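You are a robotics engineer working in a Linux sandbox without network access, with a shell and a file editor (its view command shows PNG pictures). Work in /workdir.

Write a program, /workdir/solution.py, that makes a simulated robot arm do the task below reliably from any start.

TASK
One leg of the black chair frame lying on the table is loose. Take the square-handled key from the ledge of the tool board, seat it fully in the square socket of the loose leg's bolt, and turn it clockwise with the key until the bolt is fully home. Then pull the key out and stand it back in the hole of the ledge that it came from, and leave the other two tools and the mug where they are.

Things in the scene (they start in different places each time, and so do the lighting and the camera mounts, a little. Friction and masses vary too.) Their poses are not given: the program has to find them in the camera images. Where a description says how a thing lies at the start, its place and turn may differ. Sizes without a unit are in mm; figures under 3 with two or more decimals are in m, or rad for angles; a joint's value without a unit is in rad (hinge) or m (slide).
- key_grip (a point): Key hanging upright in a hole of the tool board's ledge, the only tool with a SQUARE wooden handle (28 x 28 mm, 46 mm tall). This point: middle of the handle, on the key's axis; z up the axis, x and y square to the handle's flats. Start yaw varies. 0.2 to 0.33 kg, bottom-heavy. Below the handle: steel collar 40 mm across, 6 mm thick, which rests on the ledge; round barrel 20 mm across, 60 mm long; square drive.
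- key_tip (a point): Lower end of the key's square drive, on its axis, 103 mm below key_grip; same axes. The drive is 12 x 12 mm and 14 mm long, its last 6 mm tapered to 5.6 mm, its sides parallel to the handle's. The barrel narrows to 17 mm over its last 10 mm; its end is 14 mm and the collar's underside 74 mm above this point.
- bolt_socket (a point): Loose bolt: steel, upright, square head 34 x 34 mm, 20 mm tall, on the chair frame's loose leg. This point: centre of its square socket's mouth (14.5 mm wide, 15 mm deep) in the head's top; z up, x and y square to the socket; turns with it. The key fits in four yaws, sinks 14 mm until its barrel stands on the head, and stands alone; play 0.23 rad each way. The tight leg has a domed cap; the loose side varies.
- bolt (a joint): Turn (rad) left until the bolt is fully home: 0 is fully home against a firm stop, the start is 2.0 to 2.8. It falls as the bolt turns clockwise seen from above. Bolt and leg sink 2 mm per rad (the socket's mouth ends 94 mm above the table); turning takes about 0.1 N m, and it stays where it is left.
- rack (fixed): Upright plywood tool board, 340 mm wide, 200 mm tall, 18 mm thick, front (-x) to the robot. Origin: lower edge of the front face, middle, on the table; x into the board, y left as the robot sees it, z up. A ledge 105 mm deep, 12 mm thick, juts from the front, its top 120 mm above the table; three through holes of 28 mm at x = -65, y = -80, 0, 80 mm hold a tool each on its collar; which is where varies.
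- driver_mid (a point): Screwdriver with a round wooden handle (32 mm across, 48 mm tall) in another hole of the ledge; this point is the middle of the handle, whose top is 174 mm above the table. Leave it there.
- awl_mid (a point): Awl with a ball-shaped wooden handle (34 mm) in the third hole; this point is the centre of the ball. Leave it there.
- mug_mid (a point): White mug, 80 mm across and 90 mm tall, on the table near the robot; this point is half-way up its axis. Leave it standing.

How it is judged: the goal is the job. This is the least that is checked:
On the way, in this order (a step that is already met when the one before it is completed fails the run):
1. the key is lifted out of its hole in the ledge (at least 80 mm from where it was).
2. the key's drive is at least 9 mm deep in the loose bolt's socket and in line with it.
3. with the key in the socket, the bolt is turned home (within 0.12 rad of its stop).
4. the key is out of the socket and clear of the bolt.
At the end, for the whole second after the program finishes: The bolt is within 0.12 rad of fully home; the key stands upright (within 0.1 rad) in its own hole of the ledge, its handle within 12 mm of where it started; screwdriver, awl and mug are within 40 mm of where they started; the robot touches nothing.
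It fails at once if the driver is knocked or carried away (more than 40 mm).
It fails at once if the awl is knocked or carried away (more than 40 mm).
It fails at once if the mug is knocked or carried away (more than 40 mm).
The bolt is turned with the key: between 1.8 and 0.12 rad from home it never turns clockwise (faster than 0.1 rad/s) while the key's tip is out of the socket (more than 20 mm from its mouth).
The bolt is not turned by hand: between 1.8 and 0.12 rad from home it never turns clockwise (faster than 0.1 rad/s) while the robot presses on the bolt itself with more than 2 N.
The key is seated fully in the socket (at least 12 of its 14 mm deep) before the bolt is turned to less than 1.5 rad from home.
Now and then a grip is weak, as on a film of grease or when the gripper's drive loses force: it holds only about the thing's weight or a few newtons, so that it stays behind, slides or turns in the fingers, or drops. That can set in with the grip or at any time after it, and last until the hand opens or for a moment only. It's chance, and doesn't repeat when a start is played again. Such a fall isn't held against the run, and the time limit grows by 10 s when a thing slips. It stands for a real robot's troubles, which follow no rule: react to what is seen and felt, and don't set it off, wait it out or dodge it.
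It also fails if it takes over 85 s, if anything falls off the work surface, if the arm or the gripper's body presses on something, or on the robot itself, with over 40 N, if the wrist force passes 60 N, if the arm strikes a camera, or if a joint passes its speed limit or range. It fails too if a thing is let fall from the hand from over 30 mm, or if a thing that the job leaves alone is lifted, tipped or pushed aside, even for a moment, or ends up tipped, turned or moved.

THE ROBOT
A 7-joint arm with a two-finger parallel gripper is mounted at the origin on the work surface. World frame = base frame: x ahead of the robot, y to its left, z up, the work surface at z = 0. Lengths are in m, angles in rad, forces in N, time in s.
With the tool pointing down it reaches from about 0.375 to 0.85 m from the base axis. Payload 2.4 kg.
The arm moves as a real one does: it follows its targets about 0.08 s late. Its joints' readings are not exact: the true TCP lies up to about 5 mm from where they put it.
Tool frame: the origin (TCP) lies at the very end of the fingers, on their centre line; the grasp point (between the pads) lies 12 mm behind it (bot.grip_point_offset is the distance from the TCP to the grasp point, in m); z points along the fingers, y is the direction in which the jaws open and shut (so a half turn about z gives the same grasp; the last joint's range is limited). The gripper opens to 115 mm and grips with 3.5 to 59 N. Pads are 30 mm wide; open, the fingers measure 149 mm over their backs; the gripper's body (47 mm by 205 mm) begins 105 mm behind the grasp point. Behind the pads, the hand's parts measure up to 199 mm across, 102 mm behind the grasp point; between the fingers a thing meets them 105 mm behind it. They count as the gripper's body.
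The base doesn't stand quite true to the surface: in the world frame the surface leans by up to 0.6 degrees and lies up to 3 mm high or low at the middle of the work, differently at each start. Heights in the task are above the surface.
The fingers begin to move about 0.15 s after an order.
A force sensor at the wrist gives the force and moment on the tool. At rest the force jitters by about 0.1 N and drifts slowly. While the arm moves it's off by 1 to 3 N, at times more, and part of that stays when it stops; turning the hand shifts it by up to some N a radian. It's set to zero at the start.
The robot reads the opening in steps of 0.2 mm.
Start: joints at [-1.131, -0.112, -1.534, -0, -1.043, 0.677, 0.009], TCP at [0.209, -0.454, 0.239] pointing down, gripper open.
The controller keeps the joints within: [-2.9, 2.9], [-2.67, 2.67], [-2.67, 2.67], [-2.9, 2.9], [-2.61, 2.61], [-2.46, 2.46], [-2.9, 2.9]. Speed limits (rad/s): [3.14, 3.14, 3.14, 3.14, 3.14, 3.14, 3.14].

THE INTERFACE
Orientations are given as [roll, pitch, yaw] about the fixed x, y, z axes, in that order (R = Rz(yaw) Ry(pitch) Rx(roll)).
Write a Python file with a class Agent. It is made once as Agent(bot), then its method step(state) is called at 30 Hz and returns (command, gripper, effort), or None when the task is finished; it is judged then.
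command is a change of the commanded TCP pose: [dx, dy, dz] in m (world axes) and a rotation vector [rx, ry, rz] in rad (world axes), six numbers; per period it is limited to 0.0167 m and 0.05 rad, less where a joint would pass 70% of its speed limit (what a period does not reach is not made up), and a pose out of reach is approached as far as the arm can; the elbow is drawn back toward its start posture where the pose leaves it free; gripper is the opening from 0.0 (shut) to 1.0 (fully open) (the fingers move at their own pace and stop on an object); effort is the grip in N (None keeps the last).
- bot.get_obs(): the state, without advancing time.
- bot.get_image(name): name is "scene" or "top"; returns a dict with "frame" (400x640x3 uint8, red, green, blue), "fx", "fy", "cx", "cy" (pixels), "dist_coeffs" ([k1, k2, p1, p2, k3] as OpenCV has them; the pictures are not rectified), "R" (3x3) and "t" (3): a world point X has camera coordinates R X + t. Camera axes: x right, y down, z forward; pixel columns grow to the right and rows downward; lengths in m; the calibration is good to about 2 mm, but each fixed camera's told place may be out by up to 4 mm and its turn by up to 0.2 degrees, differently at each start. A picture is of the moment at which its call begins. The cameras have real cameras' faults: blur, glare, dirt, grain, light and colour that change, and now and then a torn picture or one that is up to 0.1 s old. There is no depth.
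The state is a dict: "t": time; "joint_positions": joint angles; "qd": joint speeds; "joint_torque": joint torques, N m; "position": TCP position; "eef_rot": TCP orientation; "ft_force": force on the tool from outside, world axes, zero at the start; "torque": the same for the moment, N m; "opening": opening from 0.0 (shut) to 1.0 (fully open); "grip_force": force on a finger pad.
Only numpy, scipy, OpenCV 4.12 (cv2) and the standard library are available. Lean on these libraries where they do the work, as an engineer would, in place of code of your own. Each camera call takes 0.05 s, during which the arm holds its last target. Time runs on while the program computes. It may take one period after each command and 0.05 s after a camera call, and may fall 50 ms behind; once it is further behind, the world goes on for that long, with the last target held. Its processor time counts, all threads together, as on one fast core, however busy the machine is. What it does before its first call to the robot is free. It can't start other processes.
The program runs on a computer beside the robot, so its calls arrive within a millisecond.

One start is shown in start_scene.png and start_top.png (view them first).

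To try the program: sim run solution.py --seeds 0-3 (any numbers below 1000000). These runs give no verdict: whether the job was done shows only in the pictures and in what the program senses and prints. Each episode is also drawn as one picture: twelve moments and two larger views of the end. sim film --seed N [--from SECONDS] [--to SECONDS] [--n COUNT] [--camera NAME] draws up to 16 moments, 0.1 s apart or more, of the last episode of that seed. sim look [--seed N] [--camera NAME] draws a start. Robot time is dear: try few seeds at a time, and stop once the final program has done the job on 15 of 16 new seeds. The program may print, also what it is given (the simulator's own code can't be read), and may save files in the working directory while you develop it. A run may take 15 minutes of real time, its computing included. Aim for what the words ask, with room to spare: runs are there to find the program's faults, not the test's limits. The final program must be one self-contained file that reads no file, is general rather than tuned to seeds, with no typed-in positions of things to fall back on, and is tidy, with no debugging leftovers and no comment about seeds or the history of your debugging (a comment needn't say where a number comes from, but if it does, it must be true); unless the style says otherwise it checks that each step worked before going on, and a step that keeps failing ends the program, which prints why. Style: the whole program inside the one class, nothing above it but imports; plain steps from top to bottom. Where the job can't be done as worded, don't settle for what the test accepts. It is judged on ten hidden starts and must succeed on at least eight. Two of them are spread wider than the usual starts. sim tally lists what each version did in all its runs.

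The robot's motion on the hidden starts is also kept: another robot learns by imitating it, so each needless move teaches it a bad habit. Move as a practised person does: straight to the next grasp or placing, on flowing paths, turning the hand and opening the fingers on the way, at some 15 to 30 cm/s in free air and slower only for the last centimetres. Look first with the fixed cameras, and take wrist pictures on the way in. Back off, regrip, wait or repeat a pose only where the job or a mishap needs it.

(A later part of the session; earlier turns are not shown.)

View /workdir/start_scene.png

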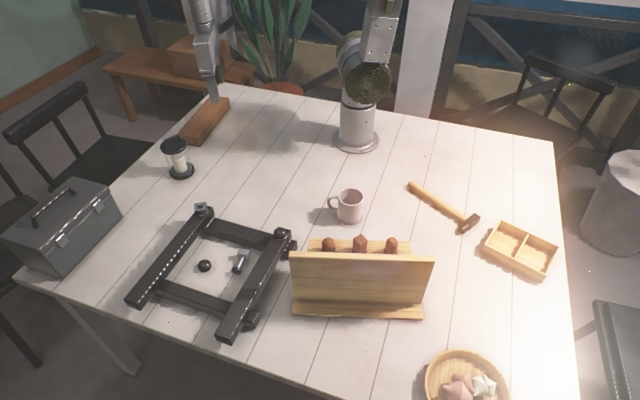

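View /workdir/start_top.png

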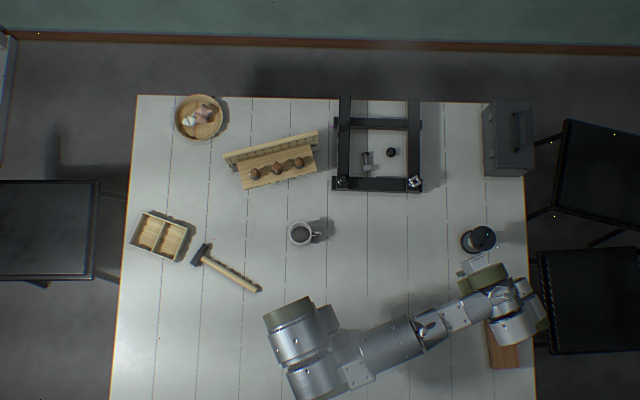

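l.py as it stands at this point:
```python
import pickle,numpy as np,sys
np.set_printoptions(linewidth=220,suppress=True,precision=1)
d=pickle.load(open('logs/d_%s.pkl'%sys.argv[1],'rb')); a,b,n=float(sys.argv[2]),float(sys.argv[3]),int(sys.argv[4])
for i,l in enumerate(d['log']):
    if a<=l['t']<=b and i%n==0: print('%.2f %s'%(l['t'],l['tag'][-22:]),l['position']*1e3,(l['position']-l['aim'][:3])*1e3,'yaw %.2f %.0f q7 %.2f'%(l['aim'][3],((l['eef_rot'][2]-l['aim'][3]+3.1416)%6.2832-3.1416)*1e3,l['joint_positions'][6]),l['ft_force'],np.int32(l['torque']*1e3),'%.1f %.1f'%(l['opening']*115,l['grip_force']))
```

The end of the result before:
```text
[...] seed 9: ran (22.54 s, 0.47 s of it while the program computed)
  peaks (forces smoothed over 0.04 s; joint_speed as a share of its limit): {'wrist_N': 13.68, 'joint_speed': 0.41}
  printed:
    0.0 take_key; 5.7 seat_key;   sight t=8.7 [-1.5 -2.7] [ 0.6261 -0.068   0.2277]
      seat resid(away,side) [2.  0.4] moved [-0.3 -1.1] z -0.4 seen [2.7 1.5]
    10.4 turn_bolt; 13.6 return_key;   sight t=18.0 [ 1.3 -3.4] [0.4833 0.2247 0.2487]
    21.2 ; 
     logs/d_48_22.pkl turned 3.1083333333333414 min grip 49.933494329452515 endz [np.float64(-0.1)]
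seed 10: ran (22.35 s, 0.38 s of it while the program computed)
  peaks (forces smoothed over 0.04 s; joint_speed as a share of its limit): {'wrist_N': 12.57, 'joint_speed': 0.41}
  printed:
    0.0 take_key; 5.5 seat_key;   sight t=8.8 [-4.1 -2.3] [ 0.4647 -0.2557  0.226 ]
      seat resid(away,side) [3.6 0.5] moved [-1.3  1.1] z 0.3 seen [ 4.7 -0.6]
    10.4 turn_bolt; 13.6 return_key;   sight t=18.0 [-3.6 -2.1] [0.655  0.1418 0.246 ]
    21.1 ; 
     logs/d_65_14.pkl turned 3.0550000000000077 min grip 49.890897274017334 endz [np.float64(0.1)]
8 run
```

```bash
cd /workdir; python3 l.py 60_23 14.2 23 3; ls -t pics | head -9; sim film --seed 4 --from 14.5 --to 23 --n 12
```

```text
14.20 turn_bolt/turn_bolt [ 451.5 -308.8  175.3] [ 0.4 -0.8 -0.3] yaw 0.84 83 q7 1.63 [0.7 0.5 1.9] [   2 -177  106] 27.8 50.0
14.30 turn_bolt/turn_bolt [ 451.6 -308.8  175.2] [ 0.5 -0.8 -0.2] yaw 0.76 85 q7 1.71 [-0.1  1.2  1. ] [   2 -143  257] 27.8 50.0
14.40 turn_bolt/turn_bolt [ 451.7 -308.8  175.2] [ 0.6 -0.8 -0.2] yaw 0.84 -53 q7 1.76 [0.9 1.1 2.3] [  18 -144  171] 27.8 50.0
14.50 turn_bolt/turn_bolt [ 451.6 -308.8  175.2] [ 0.5 -0.8 -0.2] yaw 0.93 -83 q7 1.71 [0.6 0.1 4.3] [ 66 -94  48] 27.8 49.9
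14.60 return_key/follow [ 451.6 -308.8  175.2] [ 0.4 -0.8 -0.2] yaw 0.98 -59 q7 1.63 [-0.   0.3  3.1] [ 44 -71  30] 27.8 49.9
14.70 return_key/follow [ 451.5 -308.8  175.2] [ 0.4 -0.8 -1.3] yaw 0.98 -10 q7 1.58 [-0.2  1.2  2.5] [ 58 -39  12] 27.8 49.9
14.80 return_key/follow [ 451.5 -308.8  175.2] [ 0.4 -0.8 -6.3] yaw 0.98 -2 q7 1.57 [0.5 0.7 3. ] [ 46 -39   1] 27.8 49.9
14.90 return_key/follow [ 451.5 -308.7  176.2] [  0.4  -0.8 -16.2] yaw 0.98 -1 q7 1.57 [ 2.4 -0.1 -6.1] [-410 -532   25] 27.8 50.0
15.00 return_key/follow [ 450.8 -308.2  186.4] [ -0.3  -0.3 -22.9] yaw 0.98 -1 q7 1.57 [ 1.7 -0.4 -3.2] [ -49 -213   -1] 27.8 50.0
15.10 return_key/follow [ 448.1 -306.5  203.7] [ -3.1   1.  -24.5] yaw 0.99 -3 q7 1.57 [-0.9  2.5 -4.8] [127 125   4] 27.8 49.9
15.20 return_key/follow [ 451.2 -308.4  226. ] [ -0.6  -2.9 -16.8] yaw 1.00 -13 q7 1.56 [ 1.3 -0.1 -2.1] [ -1 -28   0] 27.8 49.9
15.30 return_key/follow [ 452.1 -306.7  241.9] [-0.9 -5.7 -9.5] yaw 1.03 -29 q7 1.55 [ 1.2  1.5 -1.5] [19 38 -1] 27.8 49.9
15.40 return_key/follow [ 452.8 -301.9  250.5] [-2.4 -8.7 -5.4] yaw 1.08 -51 q7 1.53 [ 0.8 -0.8 -2.1] [ 2 47  3] 27.8 49.9
15.50 return_key/follow [ 454.7 -293.9  254.7] [ -3.8 -12.1  -3.2] yaw 1.16 -75 q7 1.49 [-0.5  1.  -2.6] [-5 44  1] 27.8 49.9
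15.60 return_key/follow [ 458.8 -283.1  258.6] [ -3.8 -15.7  -0.7] yaw 1.25 -95 q7 1.44 [ 0.4  1.7 -2.3] [11 39 -9] 27.8 49.9
15.70 return_key/follow [ 463.7 -269.2  262. ] [ -3.2 -17.3   1.2] yaw 1.36 -105 q7 1.37 [-0.4 -0.8 -1.1] [12  1  3] 27.8 49.9
15.80 return_key/follow [ 467.3 -253.   263. ] [ -4.1 -16.7   0.7] yaw 1.46 -106 q7 1.30 [-1.   1.5 -3.4] [75 45  3] 27.8 49.9
15.90 return_key/follow [ 471.6 -237.2  264.7] [ -4.2 -16.5   0.9] yaw 1.56 -106 q7 1.23 [-0.2 -0.9 -2.1] [56  3  5] 27.8 49.9
16.00 return_key/follow [ 475.9 -221.5  266.3] [ -4.3 -16.4   1. ] yaw 1.67 -106 q7 1.15 [-0.6 -1.6 -2.4] [46 21  4] 27.8 49.9
16.10 return_key/follow [ 480.4 -205.9  267.8] [ -4.2 -16.4   1. ] yaw 1.77 -106 q7 1.08 [-0.1  0.1 -3.5] [44 14  5] 27.8 49.9
16.20 return_key/follow [ 485.  -190.3  269.3] [ -4.  -16.4   1. ] yaw 1.87 -106 q7 1.01 [-1.5  1.1 -3. ] [53 10  5] 27.8 49.9
16.30 return_key/follow [ 489.8 -174.8  270.9] [ -3.6 -16.5   1. ] yaw 1.98 -106 q7 0.94 [-0.6 -0.7 -3.6] [42 18  4] 27.8 49.9
16.40 return_key/follow [ 494.5 -159.3  272. ] [ -3.3 -16.6   0.7] yaw 2.08 -106 q7 0.86 [ 0.  -0.  -2.9] [45 16  6] 27.8 49.9
16.50 return_key/follow [ 498.3 -143.5  272.3] [ -3.9 -16.4  -0.5] yaw 2.18 -106 q7 0.79 [-0.2 -0.5 -2.4] [42 23 -5] 27.8 49.9
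16.60 return_key/follow [ 501.4 -127.5  272.2] [ -5.2 -16.   -2.1] yaw 2.29 -106 q7 0.72 [ 1.3 -4.  -4.1] [29  3  0] 27.8 49.9
16.70 return_key/follow [ 505.4 -111.9  274.3] [ -5.6 -16.   -1.5] yaw 2.39 -106 q7 0.65 [ 3.  -0.9 -3.9] [26  8  4] 27.8 49.9
16.80 return_key/follow [509.7 -96.3 277.6] [ -5.7 -16.    0.3] yaw 2.49 -106 q7 0.57 [ 0.2  0.1 -0.7] [39 13  6] 27.8 49.9
16.90 return_key/follow [513.5 -80.6 279.5] [ -6.3 -15.9   0.7] yaw 2.60 -106 q7 0.50 [ 0.7  0.8 -0.7] [ 25 -22 -14] 27.8 49.9
17.00 return_key/follow [516.8 -64.9 280.6] [ -7.4 -15.8   0.3] yaw 2.70 -106 q7 0.43 [ 0.8 -0.4 -2.4] [24 25 -9] 27.8 49.9
17.10 return_key/follow [521.1 -49.4 282. ] [ -7.5 -15.9   0.2] yaw 2.80 -106 q7 0.36 [ 0.8 -0.6 -3. ] [ 10 -22  -3] 27.8 49.9
17.20 return_key/follow [525.5 -33.9 283.6] [ -7.5 -16.    0.3] yaw 2.91 -106 q7 0.28 [ 1.8  0.6 -0.4] [ 37 -18   0] 27.8 49.9
17.30 return_key/follow [529.8 -18.4 285. ] [ -7.6 -16.1   0.2] yaw 3.01 -106 q7 0.21 [-0.3  1.  -2.4] [30 -3 -3] 27.8 49.9
17.40 return_key/follow [534.2  -2.9 286.5] [ -7.6 -16.2   0.2] yaw 3.12 -106 q7 0.13 [ 1.2 -1.4 -3. ] [ 21 -24  -8] 27.8 49.9
17.50 return_key/follow [538.6  12.7 287.9] [ -7.6 -16.2   0.1] yaw 3.22 -106 q7 0.06 [ 0.9  0.7 -1.4] [ 41 -18  -5] 27.8 49.9
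17.60 return_key/follow [543.   28.2 289.4] [ -7.6 -16.3   0.1] yaw 3.32 -105 q7 -0.02 [ 1.6 -0.  -2.7] [ 27 -16   1] 27.8 49.9
17.70 return_key/follow [547.4  43.7 290.8] [ -7.7 -16.4   0. ] yaw 3.43 -105 q7 -0.09 [ 2.3  0.9 -2.3] [ 32 -24 -11] 27.8 49.9
17.80 return_key/follow [551.7  59.2 292.3] [ -7.7 -16.5  -0. ] yaw 3.53 -105 q7 -0.17 [ 1.4 -0.3 -0.4] [ 23 -21 -10] 27.8 49.9
17.90 return_key/follow [556.1  74.7 293.7] [ -7.7 -16.5  -0.1] yaw 3.63 -105 q7 -0.24 [ 0.3  2.6 -4.4] [ 21 -39  -5] 27.8 49.9
18.00 return_key/follow [560.5  90.3 295.1] [ -7.7 -16.6  -0.2] yaw 3.74 -105 q7 -0.32 [ 2.6  0.9 -3.9] [ 19 -26  -8] 27.8 49.9
18.10 return_key/follow [564.9 105.8 296.5] [ -7.8 -16.7  -0.3] yaw 3.84 -105 q7 -0.40 [ 1.9 -1.1 -1.8] [ 41 -44 -13] 27.8 49.9
18.20 return_key/follow [569.3 121.3 297.9] [ -7.8 -16.8  -0.4] yaw 3.94 -105 q7 -0.48 [ 2.  -0.8 -2.9] [ 39 -33 -11] 27.8 49.9
18.30 return_key/follow [573.7 136.8 299.3] [ -7.8 -16.8  -0.4] yaw 4.05 -105 q7 -0.56 [-0.1 -2.  -5.9] [ 27 -40 -23] 27.8 49.9
18.40 return_key/follow [578.1 152.4 300.7] [ -7.8 -16.9  -0.6] yaw 4.15 -105 q7 -0.64 [-0.2 -0.6 -2.1] [ 51 -32 -11] 27.8 49.9
18.50 return_key/follow [582.4 167.9 302.1] [ -7.8 -17.   -0.7] yaw 4.25 -105 q7 -0.72 [ 1.2  0.8 -3. ] [ 31 -42 -34] 27.8 49.9
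18.60 return_key/follow [586.8 183.4 303.5] [ -7.8 -16.9  -0.8] yaw 4.36 -104 q7 -0.80 [ 0.3  1.  -2.2] [ 40 -56 -19] 27.8 49.9
18.70 return_key/follow [591.2 198.9 304.8] [ -7.3 -15.4  -0.7] yaw 4.45 -95 q7 -0.88 [ 0.8  1.1 -1.6] [ 65 -41 -23] 27.8 49.9
18.80 return_key/follow [595.2 213.  305.8] [ -6.4 -12.    0.2] yaw 4.52 -75 q7 -0.95 [ 1.1 -0.3 -3.6] [103 -60 -25] 27.8 49.9
18.90 return_key/follow [598.5 224.1 305.7] [-5.2 -8.3  3.4] yaw 4.57 -52 q7 -1.01 [ 0.9 -0.2 -1.2] [112 -63 -11] 27.8 49.9
19.00 return_key/follow [600.9 231.7 302.9] [-4.  -4.9  8.6] yaw 4.60 -30 q7 -1.05 [ 2.2  1.6 -1. ] [ 145 -124   -9] 27.8 49.9
19.10 return_key/follow [601.7 235.8 297.2] [-3.7 -2.7 16.5] yaw 4.61 -14 q7 -1.08 [ 1.4  0.9 -2.4] [ 51  84 -11] 27.8 49.9
19.20 return_key/follow [606.1 238.8 285.5] [ 0.6 -0.1 20.5] yaw 4.61 -4 q7 -1.09 [ 2.6  0.4 -0.9] [ 121 -177  -26] 27.8 49.9
19.30 return_key/follow [603.9 238.1 265.5] [-1.7 -0.9 11.4] yaw 4.61 -1 q7 -1.09 [ 3.2 -0.8 -3.7] [ 48 -19 -13] 27.8 49.9
19.40 return_key/follow [602.9 237.7 252.1] [-2.7 -1.3  3. ] yaw 4.61 -0 q7 -1.09 [ 0.7  0.7 -4.1] [ 51  -2 -10] 27.8 49.9
19.50 return_key/follow [604.4 238.2 248.1] [-1.1 -0.8  0.1] yaw 4.61 -0 q7 -1.09 [ 1.7  0.6 -3. ] [ 68 -63 -24] 27.8 49.9
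19.60 ght_key/sight_key/wait [605.2 238.6 247.6] [-0.3 -0.4 -0.4] yaw 4.61 -0 q7 -1.09 [ 1.6  1.  -2.6] [ 81 -39 -14] 27.8 49.9
19.70 return_key/press_down [605.5 238.6 247.8] [-0.  -0.4  0.2] yaw 4.61 -0 q7 -1.09 [ 1.7  0.7 -2.6] [ 60 -38 -33] 27.8 49.9
19.90 return_key/press_down [605.7 238.7 247.5] [ 0.2 -0.4  3.5] yaw 4.61 -0 q7 -1.09 [ 1.7  0.9 -1.9] [ 54 -17 -20] 27.8 49.9
20.00 return_key/press_down [606.1 238.9 244.2] [ 0.7 -0.2  7.3] yaw 4.61 -0 q7 -1.09 [ 2.5  0.3 -1.6] [ 58 -64 -14] 27.8 50.0
20.10 return_key/press_down [605.5 238.7 236.8] [ 0.1 -0.5  7.9] yaw 4.61 -0 q7 -1.09 [ 2.1  0.6 -2.4] [ 40 -35 -16] 27.8 49.9
20.20 return_key/press_down [605.  238.5 228.5] [-0.5 -0.7  7.5] yaw 4.61 -0 q7 -1.09 [ 2.2  0.5 -2.2] [ 45 -16  -3] 27.8 50.0
20.30 return_key/press_down [605.4 238.6 221.1] [-0.1 -0.6  8.2] yaw 4.61 -0 q7 -1.09 [ 1.7 -0.2 -1.8] [ 43 -59 -22] 27.8 49.9
20.40 return_key/press_down [605.4 238.7 212.9] [-0.  -0.6  8. ] yaw 4.61 -0 q7 -1.09 [ 2.9  0.7 -2.6] [ 64 -43 -24] 27.8 49.9
20.50 return_key/press_down [605.2 238.6 204.5] [-0.2 -0.6  7.6] yaw 4.61 -0 q7 -1.09 [ 0.8  0.1 -2.1] [ 46 -27 -26] 27.8 49.9
20.60 return_key/press_down [605.2 238.9 196.4] [-0.2 -0.3  6.4] yaw 4.61 0 q7 -1.09 [ 2.1  0.1 -2.4] [ 63 -47 -20] 27.8 49.9
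20.70 return_key/press_down [604.8 238.8 189.1] [-0.6 -0.4  3. ] yaw 4.61 0 q7 -1.09 [ 1.5  0.3 -3.3] [ 51 -43 -24] 27.8 49.9
20.80 return_key/press_down [604.7 238.7 184.9] [-0.8 -0.5  1.3] yaw 4.61 0 q7 -1.09 [ 1.4  0.2 -2.6] [ 50 -23  -9] 27.8 49.9
20.90 return_key/press_down [605.4 239.  183.3] [-0.  -0.2  1.8] yaw 4.61 0 q7 -1.09 [ 1.5  0.5 -2.5] [ 60 -41 -22] 27.8 49.9
21.00 return_key/press_down [605.6 239.1 181.5] [ 0.2 -0.1  2.3] yaw 4.61 0 q7 -1.09 [ 1.2  1.  -2.5] [ 69 -32 -11] 27.8 49.9
21.10 return_key/press_down [605.4 239.  179.1] [-0.1 -0.2  2. ] yaw 4.61 0 q7 -1.09 [ 0.9  1.1 -2.3] [ 70 -18 -19] 27.8 50.0
21.20 return_key/press_down [605.3 239.  176.7] [-0.2 -0.2  1.8] yaw 4.61 0 q7 -1.09 [ 1.7  0.9 -2.6] [ 57 -38 -25] 27.8 49.9
21.30 return_key/press_down [605.3 239.  174.4] [-0.2 -0.2  1.8] yaw 4.61 0 q7 -1.09 [ 1.8  0.9 -2.3] [ 53 -28 -26] 27.8 49.9
21.40 return_key/press_down [605.3 239.  172.2] [-0.2 -0.2  1.8] yaw 4.61 0 q7 -1.09 [ 1.7  0.8 -2.9] [ 54 -46 -24] 27.8 49.9
21.50 return_key/press_down [605.3 238.9 170. ] [-0.2 -0.3  1.7] yaw 4.61 0 q7 -1.09 [ 1.   1.3 -2.6] [ 53 -37 -37] 27.8 49.9
21.60 return_key/press_down [605.2 238.9 167.8] [-0.2 -0.3  1.7] yaw 4.61 0 q7 -1.09 [ 1.2  0.6 -2.2] [ 65 -27 -35] 27.8 50.0
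21.70 return_key/press_down [605.2 238.9 165.6] [-0.2 -0.3  1.7] yaw 4.61 0 q7 -1.09 [ 1.5  0.6 -2.4] [ 72 -34 -29] 27.8 49.9
21.80 return_key/press_down [605.2 238.9 163.4] [-0.2 -0.3  1.7] yaw 4.61 0 q7 -1.09 [ 1.2  1.  -2.2] [ 67 -43 -24] 27.8 49.9
21.90 return_key/press_down [605.2 238.9 161.2] [-0.2 -0.3  1.7] yaw 4.61 0 q7 -1.09 [ 1.4  1.  -2.5] [ 61 -52 -16] 27.8 49.9
22.00 return_key/wait_until [605.2 238.9 159. ] [-0.2 -0.3  0.2] yaw 4.61 0 q7 -1.09 [ 2.1  1.3 -2.4] [ 68 -62 -23] 27.8 49.9
22.10 return_key/wait_until [604.7 238.9 157.6] [-0.7 -0.3 -1.1] yaw 4.61 0 q7 -1.09 [ 1.4  0.8 -2.9] [ 53  -2 -23] 27.8 50.0
22.20 return_key/wait_until [605.6 239.3 158.7] [ 0.2  0.1 -0. ] yaw 4.61 0 q7 -1.09 [ 2.3  1.1 -0. ] [ 64 -57 -19] 33.7 0.0
22.30 return_key/follow [605.3 239.1 158. ] [-0.2 -0.1 -0.9] yaw 4.61 0 q7 -1.09 [ 2.2  0.6 -1.2] [ 66 -31 -20] 45.2 0.0
22.40 return_key/follow [605.6 239.2 158.4] [ 0.2  0.  -2.5] yaw 4.61 0 q7 -1.09 [2.5 1.  0.2] [ 70 -58 -25] 49.4 0.0
22.50 return_key/follow [605.4 239.2 158.2] [-0.   0.  -9.5] yaw 4.61 0 q7 -1.09 [ 1.9  1.1 -0.9] [ 60 -48 -26] 49.9 0.0
22.60 return_key/follow [604.2 238.7 161.6] [ -1.3  -0.5 -19.2] yaw 4.61 0 q7 -1.09 [ 2.   0.7 -2.2] [ 60 -20 -23] 49.9 0.0
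22.70 return_key/follow [604.  238.7 174.5] [ -1.4  -0.5 -23.7] yaw 4.61 0 q7 -1.09 [ 1.7 -0.1 -1.2] [ 62 -56 -21] 49.9 0.0
22.80 return_key/follow [605.5 239.2 195.2] [  0.   -0.  -18.8] yaw 4.61 0 q7 -1.09 [-0.3  1.1  1.5] [ 49 -40 -29] 49.9 0.0
22.90 return_key/follow [607.2 239.8 214.7] [ 1.7  0.6 -9.1] yaw 4.61 0 q7 -1.09 [2.7 0.1 0.8] [ 62 -60 -21] 49.9 0.0
23.00 return_key/follow [606.8 239.7 225.2] [ 1.4  0.5 -2.8] yaw 4.61 0 q7 -1.09 [1.4 1.1 0.6] [ 75 -32 -37] 49.9 0.0
film_31_10.png
film_31_9.png
film_31_8.png
film_31_7.png
film_31_6.png
film_31_5.png
film_31_4.png
film_31_3.png
c.png
picture: /workdir/pics/part_0_4.png
```

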